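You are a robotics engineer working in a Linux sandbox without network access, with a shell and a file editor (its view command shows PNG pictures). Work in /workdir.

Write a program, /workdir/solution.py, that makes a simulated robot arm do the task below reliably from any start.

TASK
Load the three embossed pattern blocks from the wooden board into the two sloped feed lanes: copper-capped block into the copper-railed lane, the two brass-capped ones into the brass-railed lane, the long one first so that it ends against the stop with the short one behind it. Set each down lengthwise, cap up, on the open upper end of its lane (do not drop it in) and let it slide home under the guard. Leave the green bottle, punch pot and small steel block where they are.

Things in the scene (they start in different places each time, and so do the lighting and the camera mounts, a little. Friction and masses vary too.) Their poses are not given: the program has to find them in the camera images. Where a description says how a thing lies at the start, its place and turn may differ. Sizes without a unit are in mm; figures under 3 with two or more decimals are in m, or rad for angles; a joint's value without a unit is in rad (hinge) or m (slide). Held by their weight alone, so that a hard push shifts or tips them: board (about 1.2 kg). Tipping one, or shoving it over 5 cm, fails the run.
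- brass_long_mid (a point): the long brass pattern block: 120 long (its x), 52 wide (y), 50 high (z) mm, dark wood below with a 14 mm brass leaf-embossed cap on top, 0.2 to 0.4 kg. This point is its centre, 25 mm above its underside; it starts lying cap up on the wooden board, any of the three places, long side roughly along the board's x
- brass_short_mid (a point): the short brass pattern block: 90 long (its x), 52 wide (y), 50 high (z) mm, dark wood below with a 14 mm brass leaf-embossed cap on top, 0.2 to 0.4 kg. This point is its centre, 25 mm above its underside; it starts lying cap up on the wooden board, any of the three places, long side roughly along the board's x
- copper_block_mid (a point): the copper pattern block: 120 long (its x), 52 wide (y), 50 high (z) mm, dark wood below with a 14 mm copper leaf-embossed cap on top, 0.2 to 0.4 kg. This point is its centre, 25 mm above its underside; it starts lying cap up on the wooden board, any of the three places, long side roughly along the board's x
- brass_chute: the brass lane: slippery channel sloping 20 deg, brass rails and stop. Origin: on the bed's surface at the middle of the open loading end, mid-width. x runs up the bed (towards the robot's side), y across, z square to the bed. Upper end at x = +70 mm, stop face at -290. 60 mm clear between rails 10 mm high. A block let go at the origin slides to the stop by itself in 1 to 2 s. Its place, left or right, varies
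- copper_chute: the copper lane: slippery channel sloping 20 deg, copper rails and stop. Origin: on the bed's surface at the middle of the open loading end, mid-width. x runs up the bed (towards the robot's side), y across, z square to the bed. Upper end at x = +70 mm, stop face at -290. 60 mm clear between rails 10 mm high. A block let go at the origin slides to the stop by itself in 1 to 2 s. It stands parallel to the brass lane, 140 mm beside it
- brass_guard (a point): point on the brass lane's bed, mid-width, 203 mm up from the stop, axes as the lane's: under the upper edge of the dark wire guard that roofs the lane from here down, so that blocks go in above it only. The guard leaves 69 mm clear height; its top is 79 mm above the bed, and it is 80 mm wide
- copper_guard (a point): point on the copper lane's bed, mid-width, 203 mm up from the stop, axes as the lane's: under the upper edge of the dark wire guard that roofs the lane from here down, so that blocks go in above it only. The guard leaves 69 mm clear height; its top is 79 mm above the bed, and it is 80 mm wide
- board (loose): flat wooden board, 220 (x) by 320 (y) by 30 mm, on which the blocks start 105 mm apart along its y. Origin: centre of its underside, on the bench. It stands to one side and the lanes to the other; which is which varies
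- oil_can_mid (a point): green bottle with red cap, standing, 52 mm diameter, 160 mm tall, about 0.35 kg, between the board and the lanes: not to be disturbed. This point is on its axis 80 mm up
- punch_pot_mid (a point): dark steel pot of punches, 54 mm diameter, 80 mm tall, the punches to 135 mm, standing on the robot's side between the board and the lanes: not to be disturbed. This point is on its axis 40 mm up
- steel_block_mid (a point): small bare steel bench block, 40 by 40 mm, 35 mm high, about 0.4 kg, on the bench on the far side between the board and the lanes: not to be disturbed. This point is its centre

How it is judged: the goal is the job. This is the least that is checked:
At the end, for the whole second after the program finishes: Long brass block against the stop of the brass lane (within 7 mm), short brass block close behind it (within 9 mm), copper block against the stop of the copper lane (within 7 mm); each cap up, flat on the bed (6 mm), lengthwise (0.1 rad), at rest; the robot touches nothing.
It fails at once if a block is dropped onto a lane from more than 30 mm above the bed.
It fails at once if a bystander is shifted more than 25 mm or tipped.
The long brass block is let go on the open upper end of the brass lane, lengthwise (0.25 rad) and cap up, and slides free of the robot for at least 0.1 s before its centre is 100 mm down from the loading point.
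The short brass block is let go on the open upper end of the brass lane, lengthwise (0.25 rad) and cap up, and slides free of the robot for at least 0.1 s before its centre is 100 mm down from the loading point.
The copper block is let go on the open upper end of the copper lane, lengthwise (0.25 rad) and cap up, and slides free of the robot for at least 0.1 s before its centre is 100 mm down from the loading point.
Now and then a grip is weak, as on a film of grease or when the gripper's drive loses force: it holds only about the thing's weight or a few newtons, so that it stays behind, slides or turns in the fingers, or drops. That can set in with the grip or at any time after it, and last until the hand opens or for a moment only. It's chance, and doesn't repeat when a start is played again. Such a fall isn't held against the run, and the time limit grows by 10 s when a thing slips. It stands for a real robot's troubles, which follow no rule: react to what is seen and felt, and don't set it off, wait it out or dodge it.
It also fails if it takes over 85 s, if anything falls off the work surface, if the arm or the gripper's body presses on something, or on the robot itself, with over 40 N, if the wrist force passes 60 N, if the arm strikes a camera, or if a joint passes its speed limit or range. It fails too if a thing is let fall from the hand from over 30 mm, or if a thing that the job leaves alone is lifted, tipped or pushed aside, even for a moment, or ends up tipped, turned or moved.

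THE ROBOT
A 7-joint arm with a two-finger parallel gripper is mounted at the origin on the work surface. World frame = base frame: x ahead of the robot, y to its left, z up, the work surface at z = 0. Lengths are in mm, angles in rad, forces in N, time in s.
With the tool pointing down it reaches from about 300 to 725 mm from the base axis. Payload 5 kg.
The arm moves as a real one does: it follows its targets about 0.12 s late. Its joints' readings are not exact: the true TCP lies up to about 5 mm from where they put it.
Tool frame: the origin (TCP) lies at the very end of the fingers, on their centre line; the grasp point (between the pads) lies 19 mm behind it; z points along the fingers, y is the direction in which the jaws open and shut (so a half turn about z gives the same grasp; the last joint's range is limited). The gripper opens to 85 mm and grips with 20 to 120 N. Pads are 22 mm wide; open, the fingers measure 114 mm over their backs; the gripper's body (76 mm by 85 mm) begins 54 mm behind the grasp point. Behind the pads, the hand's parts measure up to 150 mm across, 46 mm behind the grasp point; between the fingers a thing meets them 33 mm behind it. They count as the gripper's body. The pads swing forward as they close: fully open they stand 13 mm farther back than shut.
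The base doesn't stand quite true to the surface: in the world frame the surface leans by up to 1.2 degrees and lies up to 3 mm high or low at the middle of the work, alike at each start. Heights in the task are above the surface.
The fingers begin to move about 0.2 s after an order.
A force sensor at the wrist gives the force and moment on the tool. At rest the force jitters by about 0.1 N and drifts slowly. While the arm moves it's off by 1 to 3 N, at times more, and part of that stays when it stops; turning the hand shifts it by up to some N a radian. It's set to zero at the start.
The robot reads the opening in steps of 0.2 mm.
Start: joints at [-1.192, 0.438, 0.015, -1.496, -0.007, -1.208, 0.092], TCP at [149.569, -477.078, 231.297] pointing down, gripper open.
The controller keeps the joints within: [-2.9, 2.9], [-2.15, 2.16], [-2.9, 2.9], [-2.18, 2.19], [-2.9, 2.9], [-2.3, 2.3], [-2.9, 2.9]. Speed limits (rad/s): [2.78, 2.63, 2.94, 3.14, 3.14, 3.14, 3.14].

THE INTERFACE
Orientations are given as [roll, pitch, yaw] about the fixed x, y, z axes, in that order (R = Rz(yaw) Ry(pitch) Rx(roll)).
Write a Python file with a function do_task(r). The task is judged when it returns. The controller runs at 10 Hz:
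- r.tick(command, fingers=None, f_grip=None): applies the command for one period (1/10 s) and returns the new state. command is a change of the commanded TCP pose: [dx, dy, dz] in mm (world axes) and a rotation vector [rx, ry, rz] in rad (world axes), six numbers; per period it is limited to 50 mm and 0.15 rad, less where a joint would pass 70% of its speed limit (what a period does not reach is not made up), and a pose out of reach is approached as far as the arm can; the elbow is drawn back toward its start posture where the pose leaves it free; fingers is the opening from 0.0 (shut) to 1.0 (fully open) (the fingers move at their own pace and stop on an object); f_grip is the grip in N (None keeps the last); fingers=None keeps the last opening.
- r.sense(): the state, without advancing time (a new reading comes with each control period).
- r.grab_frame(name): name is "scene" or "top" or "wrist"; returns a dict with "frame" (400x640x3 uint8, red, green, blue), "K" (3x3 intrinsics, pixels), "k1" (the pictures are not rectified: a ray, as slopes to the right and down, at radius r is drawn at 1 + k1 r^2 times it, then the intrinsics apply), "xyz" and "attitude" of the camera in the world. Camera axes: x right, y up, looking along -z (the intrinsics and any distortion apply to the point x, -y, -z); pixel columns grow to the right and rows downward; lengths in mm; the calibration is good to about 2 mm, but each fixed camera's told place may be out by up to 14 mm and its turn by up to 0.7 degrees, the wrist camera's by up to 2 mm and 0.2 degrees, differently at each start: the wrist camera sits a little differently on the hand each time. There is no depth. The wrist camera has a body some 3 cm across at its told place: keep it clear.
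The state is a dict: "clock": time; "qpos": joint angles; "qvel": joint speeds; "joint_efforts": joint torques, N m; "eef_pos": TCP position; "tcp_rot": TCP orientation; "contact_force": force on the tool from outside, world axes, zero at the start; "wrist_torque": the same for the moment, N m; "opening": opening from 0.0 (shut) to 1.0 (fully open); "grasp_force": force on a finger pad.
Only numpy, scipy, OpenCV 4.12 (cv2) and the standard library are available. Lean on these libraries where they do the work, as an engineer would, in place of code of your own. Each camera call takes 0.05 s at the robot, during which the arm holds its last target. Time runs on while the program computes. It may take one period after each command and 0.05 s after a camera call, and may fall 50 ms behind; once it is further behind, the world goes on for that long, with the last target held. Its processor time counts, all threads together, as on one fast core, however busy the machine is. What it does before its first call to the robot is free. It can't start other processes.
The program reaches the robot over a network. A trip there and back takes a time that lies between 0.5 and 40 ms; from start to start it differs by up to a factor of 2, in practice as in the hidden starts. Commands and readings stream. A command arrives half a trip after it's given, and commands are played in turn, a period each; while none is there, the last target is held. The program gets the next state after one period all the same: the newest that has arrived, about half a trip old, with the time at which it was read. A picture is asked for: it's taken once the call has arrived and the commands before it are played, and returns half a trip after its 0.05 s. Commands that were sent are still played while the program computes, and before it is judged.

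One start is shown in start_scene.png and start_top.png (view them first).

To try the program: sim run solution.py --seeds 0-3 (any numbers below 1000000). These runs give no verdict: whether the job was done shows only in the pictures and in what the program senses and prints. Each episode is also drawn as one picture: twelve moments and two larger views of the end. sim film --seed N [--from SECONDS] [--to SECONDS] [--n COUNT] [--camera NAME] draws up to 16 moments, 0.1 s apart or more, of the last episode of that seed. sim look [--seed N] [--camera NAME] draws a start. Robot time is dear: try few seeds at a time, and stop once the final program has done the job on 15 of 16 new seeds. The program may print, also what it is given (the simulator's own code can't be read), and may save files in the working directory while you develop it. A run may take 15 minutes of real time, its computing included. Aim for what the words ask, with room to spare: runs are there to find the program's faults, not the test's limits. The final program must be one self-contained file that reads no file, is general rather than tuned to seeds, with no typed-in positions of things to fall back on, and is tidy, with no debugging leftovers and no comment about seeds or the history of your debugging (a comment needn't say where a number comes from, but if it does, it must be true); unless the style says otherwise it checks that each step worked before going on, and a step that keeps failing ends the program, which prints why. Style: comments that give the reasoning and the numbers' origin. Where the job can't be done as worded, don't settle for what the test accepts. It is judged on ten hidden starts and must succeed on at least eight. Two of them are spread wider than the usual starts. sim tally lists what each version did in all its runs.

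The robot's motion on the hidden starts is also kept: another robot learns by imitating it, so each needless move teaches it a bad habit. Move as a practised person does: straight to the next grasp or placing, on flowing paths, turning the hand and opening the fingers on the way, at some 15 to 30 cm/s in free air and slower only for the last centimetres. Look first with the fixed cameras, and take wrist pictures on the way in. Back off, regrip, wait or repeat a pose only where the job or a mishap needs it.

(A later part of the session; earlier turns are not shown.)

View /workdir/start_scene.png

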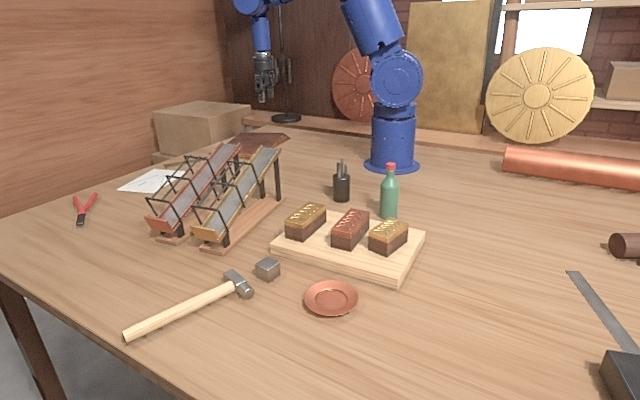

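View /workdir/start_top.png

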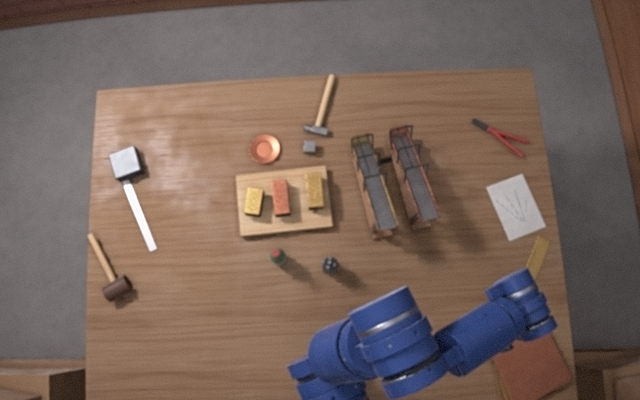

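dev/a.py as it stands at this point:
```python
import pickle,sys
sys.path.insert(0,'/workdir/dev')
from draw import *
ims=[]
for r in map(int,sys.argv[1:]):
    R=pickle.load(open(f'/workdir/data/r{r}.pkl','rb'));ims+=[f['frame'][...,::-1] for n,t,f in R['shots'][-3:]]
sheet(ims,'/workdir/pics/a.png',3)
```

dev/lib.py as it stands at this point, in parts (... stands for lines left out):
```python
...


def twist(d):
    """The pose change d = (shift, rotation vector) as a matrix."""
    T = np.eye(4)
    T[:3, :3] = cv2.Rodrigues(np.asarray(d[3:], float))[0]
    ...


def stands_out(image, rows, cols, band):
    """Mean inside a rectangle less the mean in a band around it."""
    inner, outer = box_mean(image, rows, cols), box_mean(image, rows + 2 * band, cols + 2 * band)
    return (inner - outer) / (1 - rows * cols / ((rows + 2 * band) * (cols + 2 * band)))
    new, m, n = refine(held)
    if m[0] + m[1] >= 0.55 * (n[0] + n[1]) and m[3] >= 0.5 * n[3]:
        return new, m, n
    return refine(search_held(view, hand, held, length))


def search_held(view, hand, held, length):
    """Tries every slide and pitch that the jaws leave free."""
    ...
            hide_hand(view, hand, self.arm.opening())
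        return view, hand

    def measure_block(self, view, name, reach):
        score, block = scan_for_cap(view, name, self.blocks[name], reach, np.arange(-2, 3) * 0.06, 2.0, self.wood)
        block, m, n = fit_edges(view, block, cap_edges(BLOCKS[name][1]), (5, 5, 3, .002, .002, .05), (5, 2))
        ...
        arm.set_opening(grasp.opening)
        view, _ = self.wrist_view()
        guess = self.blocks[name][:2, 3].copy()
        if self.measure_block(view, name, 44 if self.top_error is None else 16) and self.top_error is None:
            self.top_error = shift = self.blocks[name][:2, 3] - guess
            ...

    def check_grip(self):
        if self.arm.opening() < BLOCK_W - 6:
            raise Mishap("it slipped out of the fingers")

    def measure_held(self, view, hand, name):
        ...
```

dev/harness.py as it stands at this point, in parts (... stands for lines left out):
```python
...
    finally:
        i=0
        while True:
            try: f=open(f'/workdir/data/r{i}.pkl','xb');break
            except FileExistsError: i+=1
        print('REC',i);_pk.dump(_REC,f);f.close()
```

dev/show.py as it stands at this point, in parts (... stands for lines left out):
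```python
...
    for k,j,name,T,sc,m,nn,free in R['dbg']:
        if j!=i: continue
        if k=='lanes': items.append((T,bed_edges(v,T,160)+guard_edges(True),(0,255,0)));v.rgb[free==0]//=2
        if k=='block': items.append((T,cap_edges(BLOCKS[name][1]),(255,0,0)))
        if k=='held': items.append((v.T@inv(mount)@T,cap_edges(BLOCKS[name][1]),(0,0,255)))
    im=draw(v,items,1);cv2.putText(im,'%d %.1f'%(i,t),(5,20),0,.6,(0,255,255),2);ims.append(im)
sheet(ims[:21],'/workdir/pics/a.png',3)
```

```bash
cd /workdir; cat > solution.py <<'E'
"""Loads the three pattern blocks from the board into their sloped feed lanes.

The top camera gives the layout to about 3 cm. Wrist pictures taken on the way in refine each block
and the lanes by fitting their known edges. The held block and its lane are measured with the same
camera, so most of the camera's and the joints' errors cancel in the 4 mm of play on either side of
the block; the last millimetres of height are found by touch.

Poses are 4x4 matrices; lengths are in mm. The frames are:
  block  middle of the underside, x lengthwise, z towards the cap
  lane   the task's loading point, but with x running DOWN the bed
  pair   a lane frame midway between the two lanes
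  hand   the tool frame; the wrist camera sits on its +x side
"""
from collections import Counter
from dataclasses import dataclass
from itertools import product

import cv2
import numpy as np
from numpy.linalg import inv, norm
from scipy.spatial.transform import Rotation

cv2.setNumThreads(1)  # all threads' time is charged, so more of them gain nothing

# Sizes given in the task.
BLOCKS = {"long brass": ("brass", 120.0), "short brass": ("brass", 90.0), "copper": ("copper", 120.0)}
BLOCK_W, BLOCK_H, BOARD_H = 52.0, 50.0, 30.0
SLOPE = np.radians(20)
LANE_PITCH, LANE_HALF, RAIL_H = 140.0, 30.0, 10.0
LANE_TOP_X, GUARD_X, STOP_X, GUARD_H = -70.0, 87.0, 290.0, 79.0
BOTTLE_H, POT_H, PUNCHES_H = 160.0, 80.0, 135.0
FULL_OPEN, FINGER_T, PAD_BACK = 85.0, 14.5, 19.0  # a finger is (114 - 85) / 2 thick
DT = 0.1

# Sizes measured in wrist pictures: the loading point's height over the bench, and the axes and radii
# of the guard's first cross bar and of its two long wires.
LANE_H = 145.0
BAR_X, BAR_Z, BAR_R = 90.0, 72.0, 2.7
WIRE_Y, WIRE_Z, WIRE_R = 16.0, 76.0, 2.3

# The part of the bench that is searched: all that the arm can reach in front of it, and a little more.
WORK_MID, WORK_HALF = (560.0, 0.0), (340.0, 620.0)

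# Fitted to joint readings: the shoulder's place and the distance from the wrist joint to the TCP.
# Shoulder to wrist spans 360 (elbow at its limit) to 761 (arm straight); REACH keeps 50 off both ends.
SHOULDER, WRIST_TO_TCP, REACH = np.array([0.0, 0.0, 331.0]), 359.0, (410.0, 710.0)

SPEED, ACCEL, TURN_RATE = 280.0, 500.0, 1.0  # mm/s, mm/s^2, rad/s; the joints stay under half their limits
# The guard's top is 45 above the loading point and a tilted block's low corner 38 below the TCP.
# That leaves about 20 to spare over the guards, and 50 over the bottle.
CRUISE_Z = LANE_H + 105.0
HOVER = 14.0  # free motion ends with the block just above the rails
# The pads swing forward as they close and press the block onto the board, so they close with the least
# force. The same force lets the block yield in them at set-down. It is carried with twice that.
SOFT_N, FIRM_N = 20.0, 40.0
WIDE = BLOCK_W + 20  # opening with 10 to spare on each side of a block
# TCP height over the block's underside. DEEP clears the rails by 9; SHALLOW is for a block lying on the
# bench, where the open fingers (which stand 9 farther back) may have to clear the board's edge.
DEEP, SHALLOW = 19.0, 27.0
TRIES = 4  # per block


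class Failed(Exception):
    """The job cannot be finished."""


class Mishap(Exception):
    """The named block is not where it should be and has to be looked for."""

    def __init__(self, name, why):
        super().__init__(f"{name} block: {why}")
        self.name = name


class WeakGrip(Exception):
    """The block is still in the fingers but they hold it badly."""


# ---------------------------------------------------------------- geometry

def pose(xyz=(0, 0, 0), roll=0.0, pitch=0.0, yaw=0.0):
    T = np.eye(4)
    T[:3, :3] = Rotation.from_euler("xyz", (roll, pitch, yaw)).as_matrix()
    T[:3, 3] = xyz
    return T


def twist(d):
    """The pose change d = (shift, rotation vector) as a matrix."""
    T = np.eye(4)
    T[:3, :3] = cv2.Rodrigues(np.asarray(d[3:], float))[0]
    T[:3, 3] = d[:3]
    return T


def lifted(T, dz):
    return pose((0, 0, dz)) @ T


def apply(T, points):
    return np.asarray(points, float) @ T[:3, :3].T + T[:3, 3]


def rotation(T):
    return Rotation.from_matrix(T[:3, :3])


def turn_between(a, b):
    """Rotation vector, in world axes, from pose a to pose b."""
    return (rotation(b) * rotation(a).inv()).as_rotvec()


def heading(T):
    return np.arctan2(T[1, 0], T[0, 0])


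def apart(a, b):
    """Distance between two poses as seen from above."""
    return norm(a[:2, 3] - b[:2, 3])


def grid(xs, ys, zs):
    return np.stack(np.meshgrid(xs, ys, zs, indexing="ij"), -1).reshape(-1, 3).astype(float)


def smooth(u):
    u = np.clip(u, 0, 1)
    return u * u * (3 - 2 * u)


def length_of(name):
    return BLOCKS[name][1]


def corners(name):
    x = length_of(name) / 2
    return grid([-x, x], [-BLOCK_W / 2, BLOCK_W / 2], [0, BLOCK_H])


# ---------------------------------------------------------------- pictures

# Brightness, red - green and green - blue. Wood and metal differ less in colour than in brightness,
# so colour is weighted up.
CONTRAST = np.float32([[0.3, 0.6, 0.1], [2.5, -2.5, 0], [0, 2.5, -2.5]])


class View:
    """A calibrated picture, scaled to a median brightness of 1, with a mask of the pixels to use."""

    def __init__(self, shot):
        frame = shot["frame"]
        self.K, self.k1 = np.array(shot["K"], float), shot["k1"]
        self.T = pose(shot["xyz"], *shot["attitude"]) @ pose(roll=np.pi)  # z ahead, y down
        self.image = cv2.GaussianBlur(frame.astype(np.float32), (3, 3), 0.6)
        self.image /= np.median(frame[:250:5, ::5, 1]) + 1.0  # lower rows show the robot
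        self.free = np.ones(frame.shape[:2], np.uint8)

    def project(self, points):
        c = (points - self.T[:3, 3]) @ self.T[:3, :3]
        # Clipped just outside the picture, or the distortion would fold far rays back into it.
        u = np.clip(c[..., :2] / np.maximum(c[..., 2:], 1.0), -1.3, 1.3)
        u *= 1 + self.k1 * (u[..., :1] ** 2 + u[..., 1:] ** 2)
        return u * self.K[0, 0] + self.K[:2, 2]

    def sample(self, uv):
        return cv2.remap(self.image, uv.astype(np.float32), None, cv2.INTER_LINEAR,
                         borderMode=cv2.BORDER_REPLICATE)

    def sees(self, uv):
        return cv2.remap(self.free, uv.astype(np.float32), None, cv2.INTER_NEAREST) > 0

    def hide(self, points, margin):
        """Masks the convex body with these corners, and `margin` pixels around it."""
        hull = cv2.convexHull(self.project(points).astype(np.int32))
        cv2.fillConvexPoly(self.free, hull, 0)
        cv2.polylines(self.free, [hull], True, 0, 2 * margin)

    def hide_hand(self, hand, opening):
        """Masks pads, linkages and palm; their outlines were matched to wrist pictures."""
        for side in (-1, 1):
            pad = grid([-11, 11], side * (opening / 2 + np.array([1, 12])), [-5, -45])
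            links = np.r_[grid([-11, 11], side * (opening / 2 + np.array([1, 14])), [-45]),
                          grid([-6, 6], [side * (opening / 2 + 30)], [-50]),
                          grid([-8, 8], [side * 16, side * 70], [-85])]
            self.hide(apply(hand, pad), 2)
            self.hide(apply(hand, links), 2)
        self.free[328:] = 0

    def raster(self, T, half, step):
        """Pixels of a raster on T's x-y plane reaching `half` = (x, y) each way, and the raster's xs and ys."""
        # Projecting every fourth point and interpolating is much faster and as good.
        xs, ys = (np.arange(-n, n + 1) * 4 * step for n in (int(h / step / 4) + 1 for h in half))
        uv = self.project(apply(T, grid(xs, ys, [0]))).reshape(len(xs), len(ys), 2)
        uv = cv2.resize(uv.astype(np.float32), None, fx=4, fy=4)[2:-2, 2:-2]
        return uv, *((np.arange(n) - (n - 1) / 2) * step for n in uv.shape[:2])


def hues(rgb):
    """Redness log(R/G) and yellowness log(G/B), which shadows hardly change.

    Copper is redder than the bench and brass yellower, each by about 0.2. The sum of the two is about
    0.43 on the bench and 0 on the grey beds.
    """
    log = np.log(rgb + 0.03)
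    return log[..., 0] - log[..., 1], log[..., 1] - log[..., 2]


def metal_likeness(rgb, metal, wood):
    """0 for the colour of wood, rising to 1 for that of the metal."""
    k = ("copper", "brass").index(metal)
    return np.clip((hues(rgb)[k] - wood[k] - 0.02) / 0.12, 0, 1)


def slope(tones, axis):
    """Size of the change in brightness and colour along the rows (axis 0) or the columns (axis 1)."""
    change = cv2.Sobel(tones, -1, axis, 1 - axis, scale=0.25)
    return np.sqrt(cv2.transform(change * change, np.ones((1, 3))))


def box_mean(image, rows, cols):
    return cv2.blur(image, (2 * int(cols / 2) + 1, 2 * int(rows / 2) + 1))


def stands_out(image, rows, cols, band):
    """Mean inside a rectangle less the mean in a band around it."""
    inner, outer = box_mean(image, rows, cols), box_mean(image, rows + 2 * band, cols + 2 * band)
    return (inner - outer) / (1 - rows * cols / ((rows + 2 * band) * (cols + 2 * band)))


def peak(score, T, xs, ys):
    """The best score on a raster, and T moved to its place."""
    i, j = np.unravel_index(score.argmax(), score.shape)
    return float(score[i, j]), T @ twist((xs[i], ys[j], 0, 0, 0, 0))


def best_of(scored):
    return max(scored, key=lambda item: item[0])


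# ---------------------------------------------------------------- fitting models to pictures

def segment(a, b, outward, spacing, colour=(0, 0, 0), radius=0.0):
    """Samples of a model edge, a row each: place, direction, outward direction, colour and radius.

    `colour` weights the RGB step expected going outward; all zero accepts any step. With a radius the
    segment is the axis of a rod, and the step is expected on both its flanks.
    """
    a, b = np.array(a, float), np.array(b, float)
    length = norm(b - a)
    points = np.linspace(a, b, int(length / spacing) + 1)
    return np.hstack([points, np.tile([*(b - a) / length, *outward, *colour, radius], (len(points), 1))])


def cap_edges(name):
    """The cap's two sides, its rear and its front end, taken on its chamfer of about 1 mm."""
    x, y, z = length_of(name) / 2 - 0.3, BLOCK_W / 2 - 0.3, BLOCK_H - 0.7
    return ([segment((4 - x, s * y, z), (x - 4, s * y, z), (0, s, 0), 3) for s in (-1, 1)]
            + [segment((s * x, 4 - y, z), (s * x, y - 4, z), (s, 0, 0), 2) for s in (-1, 1)])


def bed_edges(view, pair, down_to, steepest=np.inf):
    """The borders of the grey beds against the rails and, at the upper ends, against the bench.

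    Where a rail's inner face shows, the light decides at what height on it the colour changes. Such
    a rail is left out if the line of sight meets that face at a slope of more than `steepest`.
    """
    eye = apply(inv(pair), view.T[:3, 3])
    warmer = (2, 0, -2)  # a difference, not a ratio: colour is blurred, and ratios shift edges into shadow
    edges = []
    for mid in (-LANE_PITCH / 2, LANE_PITCH / 2):
        for side in (-1, 1):
            y = mid + side * LANE_HALF
            face = side * (y - eye[1]) / eye[2]
            z = RAIL_H if face < 0 else RAIL_H / 2
            if face < steepest:
                edges.append(segment((LANE_TOP_X + 6, y, z), (down_to, y, z), (0, side, 0), 6, warmer))
        edges.append(segment((LANE_TOP_X, mid - 18, 0), (LANE_TOP_X, mid + 18, 0), (-1, 0, 0), 4, warmer))
    return edges


def guard_edges(with_wires):
    """The dark rods of the guards; they stay in view when the held block hides the bed."""
    brighter = CONTRAST[0]
    edges = []
    for mid in (-LANE_PITCH / 2, LANE_PITCH / 2):
        edges.append(segment((BAR_X, mid - 34, BAR_Z), (BAR_X, mid + 34, BAR_Z), (1, 0, 0), 3, brighter, BAR_R))
        for y in (mid - WIRE_Y, mid + WIRE_Y) if with_wires else ():
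            edges.append(segment((BAR_X + 8, y, WIRE_Z), (BAR_X + 75, y, WIRE_Z), (0, 1, 0), 3, brighter, WIRE_R))
    return edges


def locate_edges(view, T, model, window):
    """Looks for each model sample up to `window` pixels to either side of where pose T puts it.

    Returns the samples' pixels, their outward normals, the offsets found along these, and which
    samples were visible and which were found.
    """
    points, tangent, outward, colour, radius = np.hsplit(model, [3, 6, 9, 12])
    uv = view.project(apply(T, points))
    along, out = (view.project(apply(T, points + v)) - uv for v in (tangent, outward))
    along /= norm(along, axis=1, keepdims=True) + 1e-9
    normal = along[:, ::-1] * (1, -1)
    normal *= np.sign((normal * out).sum(1, keepdims=True))
    steps = np.arange(-window - 1, window + 2)

    def change(offset):
        lines = uv[:, None] + normal[:, None] * (np.arange(-window - 2, window + 3) + offset)[..., None]
        profile = sum(view.sample(lines + k * along[:, None]) for k in (-1, 1)) / 2
        return profile[:, 2:] - profile[:, :-2]

    if colour.any():
        half = radius * view.K[0, 0] / np.maximum(apply(inv(view.T) @ T, points)[:, 2:], 1)
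        rising, falling = ((change(s * half) * s * colour[:, None]).sum(2) for s in (1, -1))
        # A rod needs both its flanks: a highlight down its middle looks like one of them.
        strength = np.where(radius > 0, np.minimum(rising, falling) + 0.1 * (rising + falling), rising)
    else:
        strength = norm(change(0) @ CONTRAST.T, axis=2)
    seen = view.sees(uv[:, None] + normal[:, None] * steps[:, None])
    visible = seen[:, window - 1:window + 4].all(1)
    best = 1 + (strength * seen * np.exp(-0.5 * (steps / window) ** 2))[:, 1:-1].argmax(1)
    lo, mid, hi = (strength[np.arange(len(best)), best + k] for k in (-1, 0, 1))
    found = visible & (mid > 0.08) & (mid >= lo) & (mid >= hi)
    offset = steps[best] + 0.5 * (hi - lo) / np.maximum(2 * mid - lo - hi, 1e-6)  # vertex of a parabola
    return uv, normal, offset, visible, found


def fit_edges(view, T, edges, sigma, windows):
    """Adjusts pose T, trusted to `sigma` (shift and turn in its own axes), in ever narrower windows.

    Returns the pose and, for each edge, how many samples lie within 1.5 pixels and how many were visible.
    """
    model = np.concatenate(edges)
    which = np.repeat(np.arange(len(edges)), [len(e) for e in edges])
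    sigma, d = np.array(sigma, float), np.zeros(6)
    for window in windows:
        uv, normal, offset, visible, found = locate_edges(view, T @ twist(d), model, window)
        if found.sum() < 12:
            return T, np.zeros(len(edges)), np.bincount(which, visible)
        uv, normal, offset, points = uv[found], normal[found], offset[found], model[found, :3]
        J = 100 * np.transpose([((view.project(apply(T @ twist(d + e), points)) - uv) * normal).sum(1)
                                for e in np.diag(sigma) / 100])
        # Cauchy weights of shrinking width shed the false matches step by step. A sample counts a
        # quarter because its neighbours share its error.
        move = np.zeros(6)
        for width in np.geomspace(window, max(0.7, window / 8), 10):
            weight = 0.25 / (width ** 2 + (J @ move - offset) ** 2)
            move = np.linalg.solve(J.T * weight @ J + np.eye(6), J.T @ (weight * offset) - d / sigma)
        d = d + move * sigma
    matched = np.bincount(which[found], np.abs(J @ move - offset) < 1.5, len(edges))
    return T @ twist(d), matched, np.bincount(which, visible)


def scan_for_cap(view, name, around, reach, yaws, step, wood):
    """Tries the block at each yaw and each place within `reach` of pose `around`; returns (score, pose).

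    Colour and outline each give up to 1, so a cap that glares white is still found by its outline.
    """
    metal, length = BLOCKS[name]
    a, b = length / step, BLOCK_W / step
    found = []
    for yaw in yaws:
        T = around @ pose((0, 0, BLOCK_H), yaw=yaw)
        uv, xs, ys = view.raster(T, (reach + length / 2 + 12, reach + BLOCK_W / 2 + 12), step)
        rgb, seen = view.sample(uv), view.sees(uv)
        tones = cv2.transform(rgb, CONTRAST)
        sides = []
        for axis, offset, window in ((0, a / 2, (1, 0.9 * b)), (1, b / 2, (0.9 * a, 1))):
            edge = box_mean(np.tanh(slope(tones, axis) / 0.3) * seen, *window)
            sides += [np.roll(edge, s * round(offset), axis) for s in (-1, 1)]
        score = (stands_out(metal_likeness(rgb, metal, wood) * seen, a, b, 10 / step)
                 + (sum(sides) / 4 + np.minimum.reduce(sides)) / 2)
        score[np.hypot(xs[:, None], ys) > reach] = -1
        found.append(peak(score, T, xs, ys))
    score, cap = best_of(found)
    return score, cap @ pose((0, 0, -BLOCK_H))


def fit_lanes(view, pair, slack):
    """Refines `pair`, which may be `slack` mm off, in a wrist picture. None if the fit is poor."""
    sigma = (slack, slack, slack / 2, slack / 1000, slack / 1000, slack / 400)
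    # The wires lie too close to each other and to the rails to be told apart in the wide windows.
    pair, _, _ = fit_edges(view, pair, bed_edges(view, pair, 130) + guard_edges(False), sigma, (2 * slack, slack, 6))
    pair, matched, visible = fit_edges(view, pair, bed_edges(view, pair, 130, 0.25) + guard_edges(True), sigma, (8, 4, 2))
    # In sharp pictures right fits were seen to match over 75 % of the samples and wrong ones under 70 %.
    return pair if matched.sum() > max(40, 0.72 * visible.sum()) else None


def search_held(view, hand, held, name):
    """Tries every slide and pitch that the jaws leave free; returns the block's best pose in the hand."""
    tones = cv2.transform(view.image, CONTRAST)
    down, sideways = slope(tones, 0), slope(tones, 1)
    # Only level and upright edges count, which leaves out the leaf's slanting veins.
    level, upright = (np.tanh(cv2.dilate(np.maximum(e, 0), np.ones((3, 3))) / 0.3) * view.free
                      for e in (down - sideways, sideways - down))
    right, left, _, front = (e[:, :3] for e in cap_edges(name))
    parts = ((right[-24::2], upright), (left[-24::2], upright), (front[::2], level))
    pivot = apply(inv(held), (0, 0, -PAD_BACK))
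    slides = grid(np.arange(-30, 31, 1.5), [0], np.arange(-27, 7, 3))
    found = []
    for pitch in np.radians(np.arange(-40, 41, 4)):
        turn = twist((*pivot, 0, pitch, 0)) @ pose(-pivot)
        support = 1.0
        for points, strength in parts:
            uv = view.project(apply(hand @ held, apply(turn, points) + slides[:, None]))
            support = support * cv2.remap(strength, uv.astype(np.float32), None, cv2.INTER_LINEAR).mean(1)
        score = np.cbrt(support) - 0.1 * abs(pitch) - 0.002 * norm(slides, axis=1)  # small moves are likelier
        found.append((score.max(), held @ pose(slides[score.argmax()]) @ turn))
    return best_of(found)[1]


def fit_held(view, hand, held, name):
    """The block's pose in the hand, where it was last at `held`. None if it cannot be made out."""
    view.free[300:] = 0  # from here down the knuckles cover the cap's sides

    def refine(start):
        block, matched, visible = fit_edges(view, hand @ start, cap_edges(name), (3, 2, 2, 0.002, 0.02, 0.01), (4, 2))
        good = matched[:2].sum() > 0.45 * visible[:2].sum() and matched[3] > 0.4 * visible[3]
        return inv(hand) @ block if good else None

    found = refine(held)
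    return refine(search_held(view, hand, held, name)) if found is None else found


def bare_run(view, lane):
    """How far down the lane its bed is seen to be bare, and whether a block is what ends the run.

    A block's end face can mirror the grey bed, so the run may read up to 35 too long.
    """
    xs = np.arange(LANE_TOP_X + 6, STOP_X - 40, 2.0)  # the last stretch mirrors the stop
    uv = view.project(apply(lane, grid(xs, [-10, -5, 0, 5, 10], [0]))).reshape(len(xs), -1, 2)
    seen = view.sees(uv).all(1)
    covered = seen & (np.median(sum(hues(view.sample(uv))), axis=1) > 0.27)
    starts = np.flatnonzero(np.convolve(covered, np.ones(5), "valid") == 5)
    return (xs[starts[0]], True) if len(starts) else (xs[seen].max(initial=LANE_TOP_X), False)


# ---------------------------------------------------------------- the survey with the top camera

def wood_hues(top):
    """The bench's colour in today's light."""
    uv, _, _ = top.raster(pose((*WORK_MID, 0)), WORK_HALF, 12)
    return [float(np.median(h)) for h in hues(top.sample(uv))]


def find_lanes(top, wood):
    """Finds the two grey strips, 140 apart; returns the pair's pose."""
    step, middle, bare = 8.0, 90.0, 300.0  # the grey part of a bed is 300 long, its middle 90 down the lane
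    found = []
    for yaw in np.arange(-0.7, 0.71, 0.1):
        T = pose((*WORK_MID, LANE_H - middle * np.sin(SLOPE)), yaw=yaw)
        uv, xs, ys = top.raster(T, (WORK_HALF[0] + bare / 2, WORK_HALF[1]), step)
        grey = np.clip((sum(wood) - sum(hues(top.sample(uv)))) / 0.35, 0, 1)
        bed = stands_out(grey, bare / step, 2 * LANE_HALF / step, 24 / step)
        shift = round(LANE_PITCH / 2 / step)
        found.append(peak(np.minimum(np.roll(bed, shift, 1), np.roll(bed, -shift, 1)), T, xs, ys))
    score, pair = best_of(found)
    if score < 0.35:  # the lanes score about 0.75
        raise Failed("the top camera does not show the lanes")
    pair = pair @ pose(pitch=SLOPE) @ pose((-middle, 0, 0))
    pair, _, _ = fit_edges(top, pair, bed_edges(top, pair, 220), (40, 20, 1, 0.003, 0.003, 0.1), (12, 6, 3))
    # The fit slides along the sloping bed: move it along the line of sight back to its height.
    sight = pair[:3, 3] - top.T[:3, 3]
    return pose(pair[:3, 3] + sight * (LANE_H - pair[2, 3]) / sight[2], 0, SLOPE, heading(pair))


def find_copper_side(top, pair):
    """+1 if the copper lane is the left one, else -1, by the colours of the rails and the stops."""
    metal = np.r_[grid(np.arange(LANE_TOP_X + 10, STOP_X - 10, 8), [-LANE_HALF - 2, LANE_HALF + 2], [RAIL_H]),
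                  grid(np.arange(STOP_X - 16, STOP_X + 5, 4), np.arange(-26, 27, 4), [RAIL_H])]
    left, right = (np.subtract(*hues(top.sample(top.project(apply(pair, metal + (0, y, 0)))[None]))).mean()
                   for y in (LANE_PITCH / 2, -LANE_PITCH / 2))
    if abs(left - right) < 0.02:  # they differ by 0.1 to 0.2
        raise Failed("the copper lane cannot be told from the brass lane")
    return np.sign(left - right)


def find_blocks(top, wood):
    """Finds the three blocks on the board; returns their poses by name."""
    step = 4.0
    T = pose((*WORK_MID, BOARD_H + BLOCK_H))
    uv, xs, ys = top.raster(T, WORK_HALF, step)
    points = apply(T, grid(xs, ys, [0])).reshape(len(xs), len(ys), 3)
    blocks = {}
    for metal in ("copper", "brass"):
        # Patches of the metal's colour are the candidates; the outline then tells caps from the dish.
        blobs = stands_out(metal_likeness(top.sample(uv), metal, wood), 44 / step, 44 / step, 40 / step)
        spots = []
        for _ in range(5):
            spot = peak(blobs, T, xs, ys)[1]
            blobs[norm(points - spot[:3, 3], axis=2) < 70] = 0
            spots.append(lifted(spot, -BLOCK_H))
        names = [n for n in BLOCKS if BLOCKS[n][0] == metal]
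        options = [[scan_for_cap(top, n, spot, 44, np.arange(-1.5, 1.6, 0.2), step, wood) for spot in spots]
                   for n in names]
        # Long and short brass are chosen together, so that they cannot both claim the same cap.
        distinct = [c for c in product(*options) if len(c) == 1 or apart(c[0][1], c[1][1]) > BLOCK_W]
        for name, (score, block) in zip(names, max(distinct, key=lambda c: sum(score for score, _ in c))):
            if score < 0.55:  # caps score 0.9 to 1.7
                raise Failed(f"the top camera does not show the {name} block")
            blocks[name] = fit_edges(top, block, cap_edges(name), (4, 4, 0.1, 1e-3, 1e-3, 0.1), (2, 2))[0]
    return blocks


def find_posts(top, wood, pair):
    """The two tall bystanders, as upright cylinders in rows of (x, y, radius, height)."""
    step, half = 4.0, (WORK_HALF[0], 300)  # they stand between board and lanes, near the bench's middle
    T = pose((*WORK_MID, BOTTLE_H))
    uv, xs, ys = top.raster(T, half, step)
    _, bottle = peak(stands_out(hues(top.sample(uv))[0], 5, 5, 3), T, xs, ys)  # its small red cap

    T = pose((*WORK_MID, POT_H))
    uv, xs, ys = top.raster(T, half, step)
    rgb = top.sample(uv)
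    red, yellow = hues(rgb)
    dark = np.clip(2 * (1 - rgb[..., 0] / np.median(rgb[..., 0])), 0, 1)
    grey = np.clip((sum(wood) - red - yellow) / 0.3, 0, 1) * (yellow > -0.25)  # and not the blue robot
    x, y, _ = apply(inv(pair) @ T, grid(xs, ys, [0])).T
    off_lanes = ((np.abs(y) > 125) | (x < LANE_TOP_X - 20)).reshape(grey.shape)
    _, pot = peak(stands_out(dark * grey, 11, 11, 6) * off_lanes, T, xs, ys)
    # The bottle narrows to its neck about 125 up.
    return np.array([(*bottle[:2, 3], 26, 125), (*bottle[:2, 3], 14, BOTTLE_H), (*pot[:2, 3], 27, PUNCHES_H)])


# ---------------------------------------------------------------- choosing grasps

# Outermost points of the open hand: fingers, linkages, body and wrist, camera.
HAND = np.concatenate([grid([-12, 12], [-52, 52], [-5, -20, -40]),
                       grid([-15, 15], [-75, -60, 60, 75], [-65, -85]),
                       grid([-40, 0, 40], [-44, 0, 44], [-75, -110, -150, -200]),
                       grid([60, 90], [-22, 8], [-125, -160])])
DOWN = pose(roll=np.pi)


@dataclass
class Grasp:
    cost: float
    block: np.ndarray  # the block's pose, with x towards the end that goes into the lane first
    hand: np.ndarray
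    opening: float
    shift: float       # of the fingers along the block
    tilt: float        # of the hand about the jaws' axis; positive leans it back towards the robot
    finger_room: float
    hand_room: float


def outline(name):
    x, y = length_of(name) / 2, BLOCK_W / 2
    return np.r_[grid(np.linspace(-x, x, 41), [-y, y], [BLOCK_H]), grid([-x, x], np.linspace(-y, y, 19), [BLOCK_H])]


def overreach(hand):
    span = norm(hand[:3, 3] - WRIST_TO_TCP * hand[:3, 2] - SHOULDER)
    return max(0.0, REACH[0] - span, span - REACH[1])


def room_around(hand, posts, pair):
    """The hand's distance from the bystanders and the lanes; negative where it would touch them."""
    points = apply(hand, HAND)
    to_posts = np.maximum(norm(points[:, None, :2] - posts[:, :2], axis=2) - posts[:, 2], points[:, 2:] - posts[:, 3])
    x, y, z = apply(inv(pair), points).T
    roof = np.where(x > GUARD_X - 20, GUARD_H, RAIL_H)
    to_lanes = np.max([LANE_TOP_X - x, x - STOP_X, np.abs(y) - LANE_PITCH / 2 - 40, z - roof], axis=0)
    return min(to_posts.min(), to_lanes.min())


def plan_grasp(name, block, height, neighbours, posts, pair, lane, like=None):
    """The best grasp across the block's width; `like` is an earlier choice to stay close to.

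    Preferred is the block's middle with the hand leaning 10 degrees back, which shares the lane's slope
    between picking and placing. It gives way to room for the fingers, room for the hand and reach:
    more lean brings far lanes within reach, less lean near blocks.
    """
    best = None
    for turned in (block, block @ pose(yaw=np.pi)):
        turn = abs((heading(turned) - heading(like.block if like else lane) + np.pi) % (2 * np.pi) - np.pi)
        if turn > 1.95:  # farther would take the last joint to its limit
            continue
        near = apply(inv(turned), neighbours)
        near = near[near[:, 2] > 0]
        for shift in sorted(np.arange(-6, 7) * 0.05 * length_of(name), key=abs):
            beside = near[np.abs(near[:, 0] - shift) < 22, 1]
            gaps = [np.min(s * beside[s * beside > 0], initial=200) - BLOCK_W / 2 - FINGER_T for s in (1, -1)]
            # Each finger goes down the middle of its gap, but not so unevenly that closing shoves the block far.
            left, right = (np.clip(gap / 2, 2.5, (WIDE - BLOCK_W) / 2) for gap in gaps)
            left, right = min(left, right + 6), min(right, left + 6)
            cost = abs(shift) / 15 + 2 * turn + 3 * max(0, 6 - min(gaps) / 2)
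            if like:
                cost += abs(shift - like.shift) / 10
            if best and cost > best.cost:
                continue
            for tilt in [like.tilt] if like else np.radians([10, 15, 5, 20, 0, 25, -10]):
                grip = twist((shift, 0, height, 0, -tilt, 0)) @ DOWN
                hand = turned @ pose((0, (left - right) / 2, 0)) @ grip
                stretch = max(map(overreach, (hand, lifted(hand, 150), lane @ grip, lifted(lane @ grip, 70))))
                room = room_around(hand, posts, pair)
                total = cost + abs(np.degrees(tilt) - 10) / 10 + stretch / 5 + max(0, 20 - room) / 2
                if best is None or total < best.cost:
                    best = Grasp(total, turned, hand, BLOCK_W + left + right, shift, tilt, min(gaps), room)
    return best


# ---------------------------------------------------------------- moving

def arch(a, b, rise, fall):
    """Points from a over to b at cruising height, straight for at least the first `rise` and the last `fall`."""
    a_top, b_top = (np.array([*p[:2], max(CRUISE_Z, a[2], b[2])]) for p in (a, b))
    span = norm(b_top - a_top)
    # With corners no wider than this, a carried block is over the bottle's height before it is 30 aside.
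    ahead = (b_top - a_top) / max(span, 1e-6) * min(span / 2, 120)
    a_foot, b_foot = (np.array([*p[:2], np.clip(p[2] + straight, top[2] - 130, top[2])])
                      for p, top, straight in ((a, a_top, rise), (b, b_top, fall)))
    t = np.linspace(0, 1, 25)[:, None]

    def bend(p, q, r):
        return (1 - t) ** 2 * p + 2 * t * (1 - t) * q + t ** 2 * r

    return np.vstack([a, bend(a_foot, a_top, a_top + ahead), bend(b_top - ahead, b_top, b_foot), b])


class Arm:
    """Plays a plan of TCP poses, one per period, which can be bent while it is being played."""

    def __init__(self, r):
        self.r = r
        self.state = r.sense()
        self.target = self.measured()
        self.plan = []
        self.gap, self.grip = FULL_OPEN, SOFT_N  # the orders to the fingers
        self.watch = None                        # called after each period; raises to break off

    def measured(self):
        return pose(self.state["eef_pos"], *self.state["tcp_rot"])

    def opening(self):
        return self.state["opening"] * FULL_OPEN

    def force_up(self):
        return self.state["contact_force"][2]

    def step(self, to=None):
        """One period: to the given pose, else on along the plan, else holding still."""
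        if to is None:
            to = self.plan.pop(0) if self.plan else self.target
        command = np.r_[to[:3, 3] - self.target[:3, 3], turn_between(self.target, to)]
        self.target = to
        self.state = self.r.tick(command, self.gap / FULL_OPEN, self.grip)
        if self.watch:
            self.watch()

    def run_for(self, seconds):
        for _ in range(round(seconds / DT)):
            self.step()

    def follow(self, until=0.0):
        """Plays the plan to its end, or until the end is only `until` mm away."""
        while self.plan and (not until or norm(self.plan[-1][:3, 3] - self.target[:3, 3]) > until):
            self.step()

    def route(self, points, goal, rise=0.0, fall=0.0, speed=SPEED, end_speed=15.0):
        """Plans the way along `points`; the hand turns between the first `rise` and the last `fall` mm."""
        s = np.r_[0, np.cumsum(norm(np.diff(points, axis=0), axis=1))]
        u = np.linspace(0, max(s[-1], 1.0), 200)
        turn = turn_between(self.target, goal)
        stretch = max(u[-1] - rise - fall, 0.3 * u[-1])
        turned = smooth((u - min(rise, u[-1] - stretch)) / stretch)
        v = np.minimum(speed, TURN_RATE / (norm(turn) * np.gradient(turned, u) + 1e-9))
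        v[0], v[-1] = min(v[0], 15.0), min(v[-1], end_speed)
        for i in range(1, len(u)):  # it brakes at under half the rate, since it tracks worse while it does
            v[i] = min(v[i], np.sqrt(v[i - 1] ** 2 + 2 * ACCEL * u[1]))
            v[-i - 1] = min(v[-i - 1], np.sqrt(v[-i] ** 2 + 0.9 * ACCEL * u[1]))
        t = np.r_[0, np.cumsum(2 * u[1] / (v[1:] + v[:-1]))]
        self.plan = []
        for at in np.interp(np.linspace(0, t[-1], int(t[-1] / DT) + 2)[1:], t, u):
            T = twist((0, 0, 0, *np.interp(at, u, turned) * turn)) @ self.target
            T[:3, 3] = [np.interp(at, s, column) for column in points.T]
            self.plan.append(T)

    def route_over(self, goal, rise, fall, end_speed=15.0):
        points = arch(self.target[:3, 3], goal[:3, 3], rise, fall)
        self.route(points, goal, rise, fall, end_speed=end_speed)

    def route_straight(self, goal, **options):
        self.route(np.array([self.target[:3, 3], goal[:3, 3]]), goal, **options)

    def retarget(self, goal):
        """Bends the rest of the plan to end at `goal`; the bend is over before the last centimetres."""
        while len(self.plan) < 2:
            self.plan.append(self.plan[-1] if self.plan else self.target)
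        shift, turn = goal[:3, 3] - self.plan[-1][:3, 3], turn_between(self.plan[-1], goal)
        # A large correction gets more periods, at no more than 12 mm and 0.05 rad in each.
        periods = max(2, min(6, len(self.plan) - 3), int(norm(shift) / 12), int(norm(turn) / 0.05))
        self.plan += self.plan[-1:] * (periods - len(self.plan))
        for i, T in enumerate(self.plan):
            share = smooth((i + 1) / periods)
            self.plan[i] = twist((0, 0, 0, *share * turn)) @ T
            self.plan[i][:3, 3] = T[:3, 3] + share * shift

    def line_up(self, tolerance):
        """Holds only for as long as the arm is more than `tolerance` beside its target."""
        goal = self.target
        for _ in range(8):
            if apart(self.measured(), goal) < tolerance:
                return
            if np.abs(self.state["qvel"]).max() < 0.01:  # at rest: the controller fell short, so make it up
                self.target = self.measured()
            self.step(goal)

    def brake(self):
        """Drops the plan and stops within the length of its next step."""
        ahead, self.plan, self.watch = self.plan[:1], [], None
        if ahead:
            stride = ahead[0][:3, 3] - self.target[:3, 3]
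            for share in (0.6, 0.3):
                self.step(pose(share * stride) @ self.target)

    def look(self):
        """A wrist picture. The next command goes out first, so the arm moves on while it is worked on."""
        shot = self.r.grab_frame("wrist")
        self.step()
        return View(shot)


# ---------------------------------------------------------------- the job

class Job:
    def __init__(self, r):
        self.arm = Arm(r)
        top = View(r.grab_frame("top"))
        # The camera's pose on the hand, taken at rest. With it each picture tells where the hand was.
        self.mount = inv(self.arm.measured()) @ View(r.grab_frame("wrist")).T
        self.wood = wood_hues(top)
        self.pair = find_lanes(top, self.wood)
        self.copper_side = find_copper_side(top, self.pair)
        self.blocks = find_blocks(top, self.wood)  # those still to be loaded, where they lie or last lay
        self.posts = find_posts(top, self.wood, self.pair)
        self.board = pose(np.mean([T[:3, 3] for T in self.blocks.values()], axis=0))  # roughly its middle
        self.loaded = []
        self.survey_corrected = self.lanes_measured = False
        self.held = None      # the carried block's pose in the hand
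        self.slipped = False  # whether it has moved there

    # What is known of the scene.

    def lane(self, name):
        side = self.copper_side * (1 if BLOCKS[name][0] == "copper" else -1)
        return self.pair @ pose((0, side * LANE_PITCH / 2, 0))

    def tail(self, name):
        """Where in its lane the block's upper end lies once it is home."""
        return STOP_X - length_of(name) - (length_of("long brass") if name == "short brass" else 0)

    def on_bench(self, xy, height, yaw=0.0):
        """A pose `height` above the bench and square to it. The lanes show how the bench leans."""
        bench = self.pair @ pose(pitch=-SLOPE) @ pose((0, 0, height - LANE_H))
        x, y, _ = apply(inv(bench), (*xy, bench[2, 3]))
        return bench @ pose((x, y, 0), yaw=yaw - heading(bench))

    def neighbours(self, name):
        return np.vstack([np.zeros((0, 3))] + [apply(T, outline(n)) for n, T in self.blocks.items() if n != name])

    def grasp_height(self, block):
        return SHALLOW if block[2, 3] < self.on_bench(block[:2, 3], BOARD_H / 2)[2, 3] else DEEP

    def grasp_for(self, name, like=None, block=None):
        block = self.blocks[name] if block is None else block
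        return plan_grasp(name, block, self.grasp_height(block), self.neighbours(name),
                          self.posts, self.pair, self.lane(name), like)

    def next_block(self):
        """Of the blocks whose turn it may be, the one that is easiest to grasp."""
        ready = [n for n in self.blocks if n != "short brass" or "long brass" not in self.blocks]
        return min(ready, key=lambda n: self.grasp_for(n).cost, default=None)

    # Measuring with the wrist camera.

    def look(self):
        view = self.arm.look()
        view.hide_hand(view.T @ inv(self.mount), self.arm.opening())
        return view

    def hide_loaded(self, view):
        for name in self.loaded:
            view.hide(apply(self.lane(name), corners(name) + (self.tail(name) + length_of(name) / 2, 0, 0)), 3)

    def measure_block(self, view, name, reach):
        _, block = scan_for_cap(view, name, self.blocks[name], reach, np.arange(-2, 3) * 0.06, 2.0, self.wood)
        block, matched, visible = fit_edges(view, block, cap_edges(name), (5, 5, 3, 0.002, 0.002, 0.05), (5, 2))
        good = matched.sum() > 0.5 * visible.sum() and matched[:2].sum() > 20 and matched[2:].sum() > 10
        if good:
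            self.blocks[name] = block
        return good

    def measure_target(self, view, name):
        """Measures the block to be picked. The first time, that also shows how far off the top camera is."""
        before = self.blocks[name]
        # The top camera's 14 mm and 0.7 degrees come to 35 mm at the bench.
        good = self.measure_block(view, name, 16 if self.survey_corrected else 44)
        if good and not self.survey_corrected:
            self.survey_corrected = True
            error = pose((*(self.blocks[name] - before)[:2, 3], 0))
            self.blocks = {n: T if n == name else error @ T for n, T in self.blocks.items()}
            self.pair, self.board = error @ self.pair, error @ self.board
            self.posts[:, :2] += error[:2, 3]
        return good

    def measure_lanes(self, view):
        self.hide_loaded(view)
        if self.lanes_measured:
            fits = [fit_lanes(view, self.pair, 5)]
        else:  # the corrected survey is still some 10 mm off, so a poor fit is tried again from beside it
            starts = ((0, 0, 0), (0, 10, 0), (0, -10, 0))
            fits = (fit_lanes(view, self.pair @ pose(start), 14) for start in starts)
        pair = next((fit for fit in fits if fit is not None), None)
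        if pair is None:
            return False
        self.pair = pair
        if not self.lanes_measured:  # gripping square to the bench keeps the block from being wrenched
            self.lanes_measured = True
            for name, T in self.blocks.items():
                self.blocks[name] = self.on_bench(T[:2, 3], BOARD_H, heading(T))
                self.blocks[name][:3, 3] = T[:3, 3]
        return True

    def measure_held(self, name):
        """Updates the block's pose in the hand; returns the picture, with hand and block masked."""
        view = self.arm.look()
        hand = view.T @ inv(self.mount)
        held = fit_held(view, hand, self.held, name)
        if held is not None:
            moved = inv(self.held) @ held
            # A block that has not moved measures within about 3 mm and 1 degree.
            self.slipped |= norm(moved[:3, 3]) > 7 or rotation(moved).magnitude() > np.radians(6)
            self.held = held
        view.hide_hand(hand, BLOCK_W)
        view.hide(apply(hand @ self.held, corners(name)), 5)
        return view

    # The steps.

    def pick(self, name, grasp):
        """Ends the move that is under way with the block gripped."""
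        arm = self.arm
        arm.follow(200)  # from here the whole board is in view
        arm.gap = grasp.opening
        view = self.look()
        seen = self.measure_target(view, name)
        arm.retarget(self.grasp_for(name, grasp).hand)
        arm.step()
        for other in self.blocks:
            if other != name:
                self.measure_block(view, other, 10)

        arm.follow(95)  # the last place from which the fingers leave the whole cap in view
        if not (self.measure_target(self.look(), name) or seen):
            raise Mishap(name, "not where it was last seen")
        grasp = self.grasp_for(name, grasp)
        arm.gap = grasp.opening
        arm.retarget(grasp.hand)
        arm.follow()
        arm.line_up(3.0)

        arm.gap = 0.0
        for _ in range(15):
            before = arm.opening()
            arm.step()
            stopped = arm.state["grasp_force"] > SOFT_N / 2 or before - arm.opening() < 0.5
            if stopped and arm.opening() < BLOCK_W + 2:
                break
        if abs(arm.opening() - BLOCK_W) > 4:
            raise Mishap(name, "the fingers did not close on its sides")
        arm.grip = FIRM_N
        in_block = inv(grasp.block) @ grasp.hand
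        in_block[1, 3] = 0  # the jaws have centred it
        self.blocks[name], self.held, self.slipped = grasp.block, inv(in_block), False

    def watch_grip(self, name, strict=False):
        """From now on breaks off when the block is lost and, if `strict`, when the pads go slack."""
        def check():
            if self.arm.opening() < BLOCK_W - 6:
                raise Mishap(name, "slipped out of the fingers")
            if strict and self.arm.state["grasp_force"] < 0.6 * SOFT_N:
                raise WeakGrip

        self.arm.watch = check

    def above(self, spot, height=None):
        """The hand's pose that holds the block `height` over `spot`, by default where free motion ends."""
        if height is None:
            height = HOVER + 12 * self.slipped  # after a slip its pitch is only known to some 5 degrees
        return lifted(spot @ inv(self.held), height)

    def lift(self, name):
        """Starts the move to the lane. A grip that proves weak on the way up is renewed on the board."""
        arm = self.arm
        self.watch_grip(name, strict=True)
        arm.route_over(self.above(self.lane(name)), 50, 28, end_speed=22)
        try:
            while arm.plan and arm.target[2, 3] < CRUISE_Z - 60:
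                arm.step()
            self.measure_held(name)
            if self.slipped:
                raise WeakGrip
        except WeakGrip:
            self.put_back(name)
            raise Mishap(name, "the grip was weak") from None
        self.watch_grip(name)
        arm.retarget(self.above(self.lane(name)))

    def put_back(self, name):
        arm = self.arm
        arm.brake()
        self.watch_grip(name)
        self.slipped = True
        self.measure_held(name)
        hover = self.above(self.blocks[name])
        if arm.target[2, 3] > hover[2, 3]:
            arm.route(np.array([arm.target[:3, 3], (*hover[:2, 3], (arm.target[2, 3] + hover[2, 3]) / 2), hover[:3, 3]]),
                      hover, speed=150)
        self.touch_down(self.blocks[name])
        self.release(name)

    def aim(self, name):
        """Measures block and lanes in one picture and bends the move to suit; True if the lanes were seen."""
        seen = self.measure_lanes(self.measure_held(name))
        self.arm.retarget(self.above(self.lane(name)))
        return seen

    def carry(self, name):
        """Goes on to just short of the lane, aiming on the way in."""
        arm = self.arm
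        if not self.lanes_measured:
            arm.follow(150)
            self.aim(name)
        arm.follow(42)  # slow enough by now for a sharp picture in dim light
        for _ in range(3):
            if self.aim(name) or self.lanes_measured:
                return
            arm.follow()
        raise Failed("the wrist camera cannot make out the lanes")

    def touch_down(self, spot):
        """Ends the move and lowers the block until it touches; returns its height over `spot` then."""
        arm = self.arm
        arm.grip = SOFT_N
        arm.follow()
        arm.line_up(2.0)  # half the play between the rails
        free = []
        for _ in range(60):
            free.append(arm.force_up())
            height = (arm.measured() @ self.held)[2, 3] - spot[2, 3]
            # Contact builds up some 18 N per mm and is felt about 0.2 s late, hence 7 mm/s where it is due.
            speed = np.clip(3 + 2 * height, 7, 17)
            arm.step(lifted(arm.target, -speed * DT))
            # The reading wanders by 1 N. High up only a firm touch counts: a block that sags in a weak
            # grip is just pushed back into the fingers. 9 mm too low, the fingers would meet the rails.
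            if arm.force_up() - np.median(free) > (3 if height < 6 else 7) or height < -8:
                break
        touch = arm.measured()
        arm.step(lifted(arm.target, touch[2, 3] + 0.8 - arm.target[2, 3]))  # take back what the arm lags
        return (touch @ self.held)[2, 3] - spot[2, 3]

    def release(self, name):
        arm = self.arm
        arm.watch, arm.gap = None, WIDE
        for _ in range(15):
            arm.step()
            if arm.opening() > BLOCK_W + 4:
                return
        raise Failed(f"the fingers do not let go of the {name} block")

    def set_down(self, name):
        # A touch at the rails' height means a rail, or a block that hangs lower than it was seen to.
        # A fresh picture corrects either; whether it then slides off is checked on the way out.
        if self.touch_down(self.lane(name)) > RAIL_H / 2:
            self.arm.route_straight(lifted(self.arm.target, HOVER))
            self.arm.follow()
            self.aim(name)
            self.touch_down(self.lane(name))
        self.blocks[name] = self.arm.target @ self.held
        self.release(name)

    def confirm_slide(self, name):
        """On the way out, checks that the block just let go has left the loading end."""
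        self.arm.run_for(0.9)  # even one that needs 2 s to get home has slid 50 mm by now
        run, covered = bare_run(self.look(), self.lane(name))
        if covered and run < 25 - length_of(name) / 2:
            raise Mishap(name, "did not slide down the lane")
        self.mark_loaded(name)

    def mark_loaded(self, name):
        del self.blocks[name]
        self.loaded.append(name)

    def lookout(self, xy, z):
        """A hand pose over `xy` whose camera sees the lanes down to the blocks at the stops."""
        xy = np.multiply(xy, np.clip(norm(xy), 380, 620) / norm(xy))  # within easy reach
        return pose((*xy, z), np.pi, np.radians(-10), heading(self.pair))

    def confirm_home(self, name):
        """Waits until two pictures running show the last block at the same place, as far down as it goes."""
        self.arm.follow()
        before = -np.inf
        for _ in range(10):
            run, covered = bare_run(self.look(), self.lane(name))
            if (not covered or run > self.tail(name) - 15) and abs(run - before) <= 6:
                return
            before = run
        raise Failed(f"the {name} block has not reached the end of its lane")

    # Mishaps.

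    def search(self, view, name):
        """Looks all over the picture for the block lying cap up; True if it is found."""
        for other in self.blocks:  # it may have knocked them
            if other != name:
                self.measure_block(view, other, 25)
        self.hide_loaded(view)
        below = view.T[:2, 3]
        reach, yaws = 0.7 * view.T[2, 3], np.arange(-1.5, 1.6, 0.13)
        places = [(self.on_bench(below, height), reach) for height in (0, BOARD_H)]
        places += [(self.pair @ pose((0, y, RAIL_H / 2)), 70) for y in (-LANE_PITCH / 2, LANE_PITCH / 2)]
        found = []
        for around, radius in places:
            score, block = scan_for_cap(view, name, around, radius, yaws, 4.0, self.wood)
            # It may rest with one end on something, so its height and pitch are left loose.
            block, matched, visible = fit_edges(view, block, cap_edges(name), (8, 8, 8, 0.01, 0.05, 0.1), (8, 4, 2))
            # Both ends have to show, or the long and the short brass cap could be taken for each other.
            whole = (matched[2:] > 7).all() and matched.sum() > 0.55 * visible.sum()
            if score > 0.7 and whole and all(apart(block, T) > 35 for n, T in self.blocks.items() if n != name):
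                found.append((score + matched.sum() / visible.sum(), block))
        if found:
            self.blocks[name] = best_of(found)[1]
        return bool(found)

    def recover(self, name):
        """Finds out where the block has got to: from close by if it stayed behind, else from high up."""
        arm = self.arm
        arm.brake()
        arm.gap, arm.grip = WIDE, SOFT_N
        here, was = arm.target, self.blocks[name]
        if apart(here, was) < 60:
            arm.route_straight(lifted(here, max(0, was[2, 3] + 120 - here[2, 3])))
            arm.follow()
            while arm.opening() < BLOCK_W and arm.state["clock"] < 100:
                arm.step()
            if self.measure_block(self.look(), name, 25):
                return
        # A dropped block lands a little behind the hand, and may bounce towards the robot or away.
        spot = 0.8 * here[:2, 3] + 0.2 * was[:2, 3]
        for offset in ((0, 0), (-120, 0), (120, 0), (0, 0.5 * (was - here)[1, 3])):
            arm.route_over(self.lookout(spot + offset, CRUISE_Z + 60), 35, 0)
            arm.follow()
            arm.run_for(0.2)  # for a sharp picture
            view = self.look()
            self.measure_lanes(view)
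            run, covered = bare_run(view, self.lane(name))
            if covered and -15 < run - self.tail(name) < 45:  # it fell into its lane and slid home
                self.mark_loaded(name)
                return
            if self.search(view, name):
                return
        raise Failed(f"the {name} block is nowhere to be seen lying cap up")

    def push_clear(self, name):
        """Pushes a block that lies against another lengthwise, until there is room for the fingers."""
        arm, block = self.arm, self.grasp_for(name).block
        options = []
        for way, distance in product((1, -1), (30, 45, 60, 75)):
            moved = block @ pose((way * distance, 0, 0))
            # The shut fingers, 22 thick, go down 10 behind the block's end.
            start = block @ pose((-way * (length_of(name) / 2 + 21), 0, self.grasp_height(block) + 8)) @ DOWN
            end = start @ pose((way * (distance + 10), 0, 0))
            free = norm(self.neighbours(name)[:, :2] - start[:2, 3], axis=1).min(initial=np.inf) > 22
            if free and min(room_around(T, self.posts, self.pair) for T in (start, end)) > 5:
                options.append((-self.grasp_for(name, block=moved).cost - apart(moved, self.board) / 20, start, end, moved))
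        if not options:
            raise Failed(f"there is no room to grasp the {name} block or to push it clear")
        _, start, end, self.blocks[name] = best_of(options)
        arm.gap = 0.0
        arm.route_over(start, 35, 70)
        arm.follow()
        arm.route_straight(end, speed=60)
        arm.follow()
        # Back off the block's end on the way up.
        arm.route_straight(pose(0.1 * (start - end)[:3, 3]) @ lifted(end, 100))
        arm.follow()
        raise Mishap(name, "had to be pushed clear of its neighbour")

    def run(self):
        arm = self.arm
        mishaps = Counter()
        sliding = None  # the block last let go, until it is seen to have slid off
        while self.blocks:
            try:
                # The next move starts at once; the slide is checked while it is under way.
                waiting = self.blocks.pop(sliding, None)
                name = self.next_block()
                grasp = self.grasp_for(name) if name else None
                if grasp:
                    arm.route_over(grasp.hand, 35, 70)
                else:
                    arm.route_straight(self.lookout(arm.target[:2, 3], CRUISE_Z), rise=25)
                if sliding:
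                    self.blocks[sliding], last, sliding = waiting, sliding, None
                    self.confirm_slide(last)
                if grasp:
                    self.load(name, grasp)
                    sliding = name
            except Mishap as mishap:
                print(mishap)
                mishaps[mishap.name] += 1
                if mishaps[mishap.name] > TRIES:
                    raise Failed(f"gave up on the {mishap.name} block after {TRIES} more tries") from None
                self.recover(mishap.name)
        self.confirm_home(self.loaded[-1])

    def load(self, name, grasp):
        # The fingers' tips are thinner than their backs, so a gap a little too narrow is wedged open.
        if grasp.finger_room < -2:
            self.arm.brake()
            self.push_clear(name)
        if grasp.hand_room < -5:  # the hand's model is about that generous
            self.arm.brake()
            raise Failed(f"the hand cannot get at the {name} block without touching something")
        self.pick(name, grasp)
        self.lift(name)
        self.carry(name)
        self.set_down(name)


def do_task(r):
    try:
        Job(r).run()
    except Failed as why:
        print(f"Stopped: {why}.")
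    else:
        print("All three blocks are loaded.")
E
cat > dev/harness.py <<'E'

INJECT=None
import os as _os,pickle as _pk,traceback as _tb
_REC={'ticks':[],'shots':[],'dbg':[]};_T=[0]
def _pp(T): return f"{T[:3,3].round(1)} {np.degrees(rotation(T).as_euler('xyz')).round(1)}"
def _dbg(kind,view,name,T,bad): _REC['dbg'].append((kind,len(_REC['shots'])-1,name,T.copy(),bad,0,0,view.free.copy()))
def _wrap(owner,n,after):
    f=owner[n] if isinstance(owner,dict) else getattr(owner,n)
    def g(*a,**k):
        o=f(*a,**k);after(o,*a);return o
    owner.__setitem__(n,g) if isinstance(owner,dict) else setattr(owner,n,g)
def _l(o,v,p,s): _dbg('lanes',v,'',p if o is None else o,o is None);print('  lanes %.1f'%_T[0],'BAD' if o is None else _pp(o))
def _h(o,v,hand,h,n): _dbg('held',v,n,h if o is None else o,o is None);print('  held %.1f'%_T[0],'BAD' if o is None else _pp(inv(h)@o))
def _b(o,j,v,n,r): _dbg('block',v,n,j.blocks[n],not o);print('  block %.1f'%_T[0],n,_pp(j.blocks[n]),'' if o else 'BAD')
def _s(o,j,v,n): _dbg('block',v,n,j.blocks[n],not o);print('search %.1f'%_T[0],n,_pp(j.blocks[n]),o)
_wrap(globals(),'fit_lanes',_l);_wrap(globals(),'fit_held',_h);_wrap(Job,'measure_block',_b);_wrap(Job,'search',_s)
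_wrap(globals(),'bare_run',lambda o,*a:print('  run %.1f'%_T[0],float(o[0]),o[1]))
_wrap(globals(),'search_held',lambda o,*a:print('searchheld %.1f'%_T[0]))
_wrap(Job,'touch_down',lambda o,j,s:print('  touch %.1f'%_T[0],round(o,1)))
_wrap(Job,'pick',lambda o,j,n,g:print('  picked %.1f'%_T[0],n,'cost %.1f open %.0f shift %.0f tilt %.0f froom %.0f hroom %.0f'%(g.cost,g.opening,g.shift,np.degrees(g.tilt),g.finger_room,g.hand_room)))
class _R:
    def __init__(s,r): s.r=r;s.n=0;s.k=None;s.left=-1
    def sense(s): return s.r.sense()
    def tick(s,c,f=None,g=None):
        if INJECT:
            s.n=s.n+1 if f==0 else 0
            if s.k is None: s.k=np.random.default_rng().integers(*INJECT[1:]);print('inject',INJECT[0],'at',s.k)
            if s.n==s.k and s.left<0: s.left=1
            if s.left>0:
                s.left-=1
                if INJECT[0]=='drop': f=0.72
                else: s.fake=True
        st=s.r.tick(c,f,g);_REC['ticks'].append((np.array(c),f,st));_T[0]=st['clock']
        if getattr(s,'fake',0): s.fake=False;st=dict(st,grasp_force=5.)
        return st
    def grab_frame(s,n):
        f=s.r.grab_frame(n);_REC['shots'].append((n,_T[0],f));return f
_do=do_task
def do_task(r):
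    R=_R(r)
    try: _do(R)
    except Exception: print(_tb.format_exc())
    R.grab_frame('scene')
    i=0
    while True:
        try: f=open(f'/workdir/data/r{i}.pkl','xb');break
        except FileExistsError: i+=1
    print('REC',i);_pk.dump(_REC,f);f.close()
E
cat > dev/mk.sh <<'E'
cd /workdir; cp solution.py dev/lib.py; cat solution.py dev/harness.py > dev/t.py
E
sed -i 's/cap_edges(BLOCKS\[name\]\[1\])/cap_edges(name)/g' dev/show.py
sh dev/mk.sh; sim run dev/t.py --seeds 11,15,23,24 > dev/o1.txt; grep -vE '^ +(block|held).*[^D]$' dev/o1.txt
```

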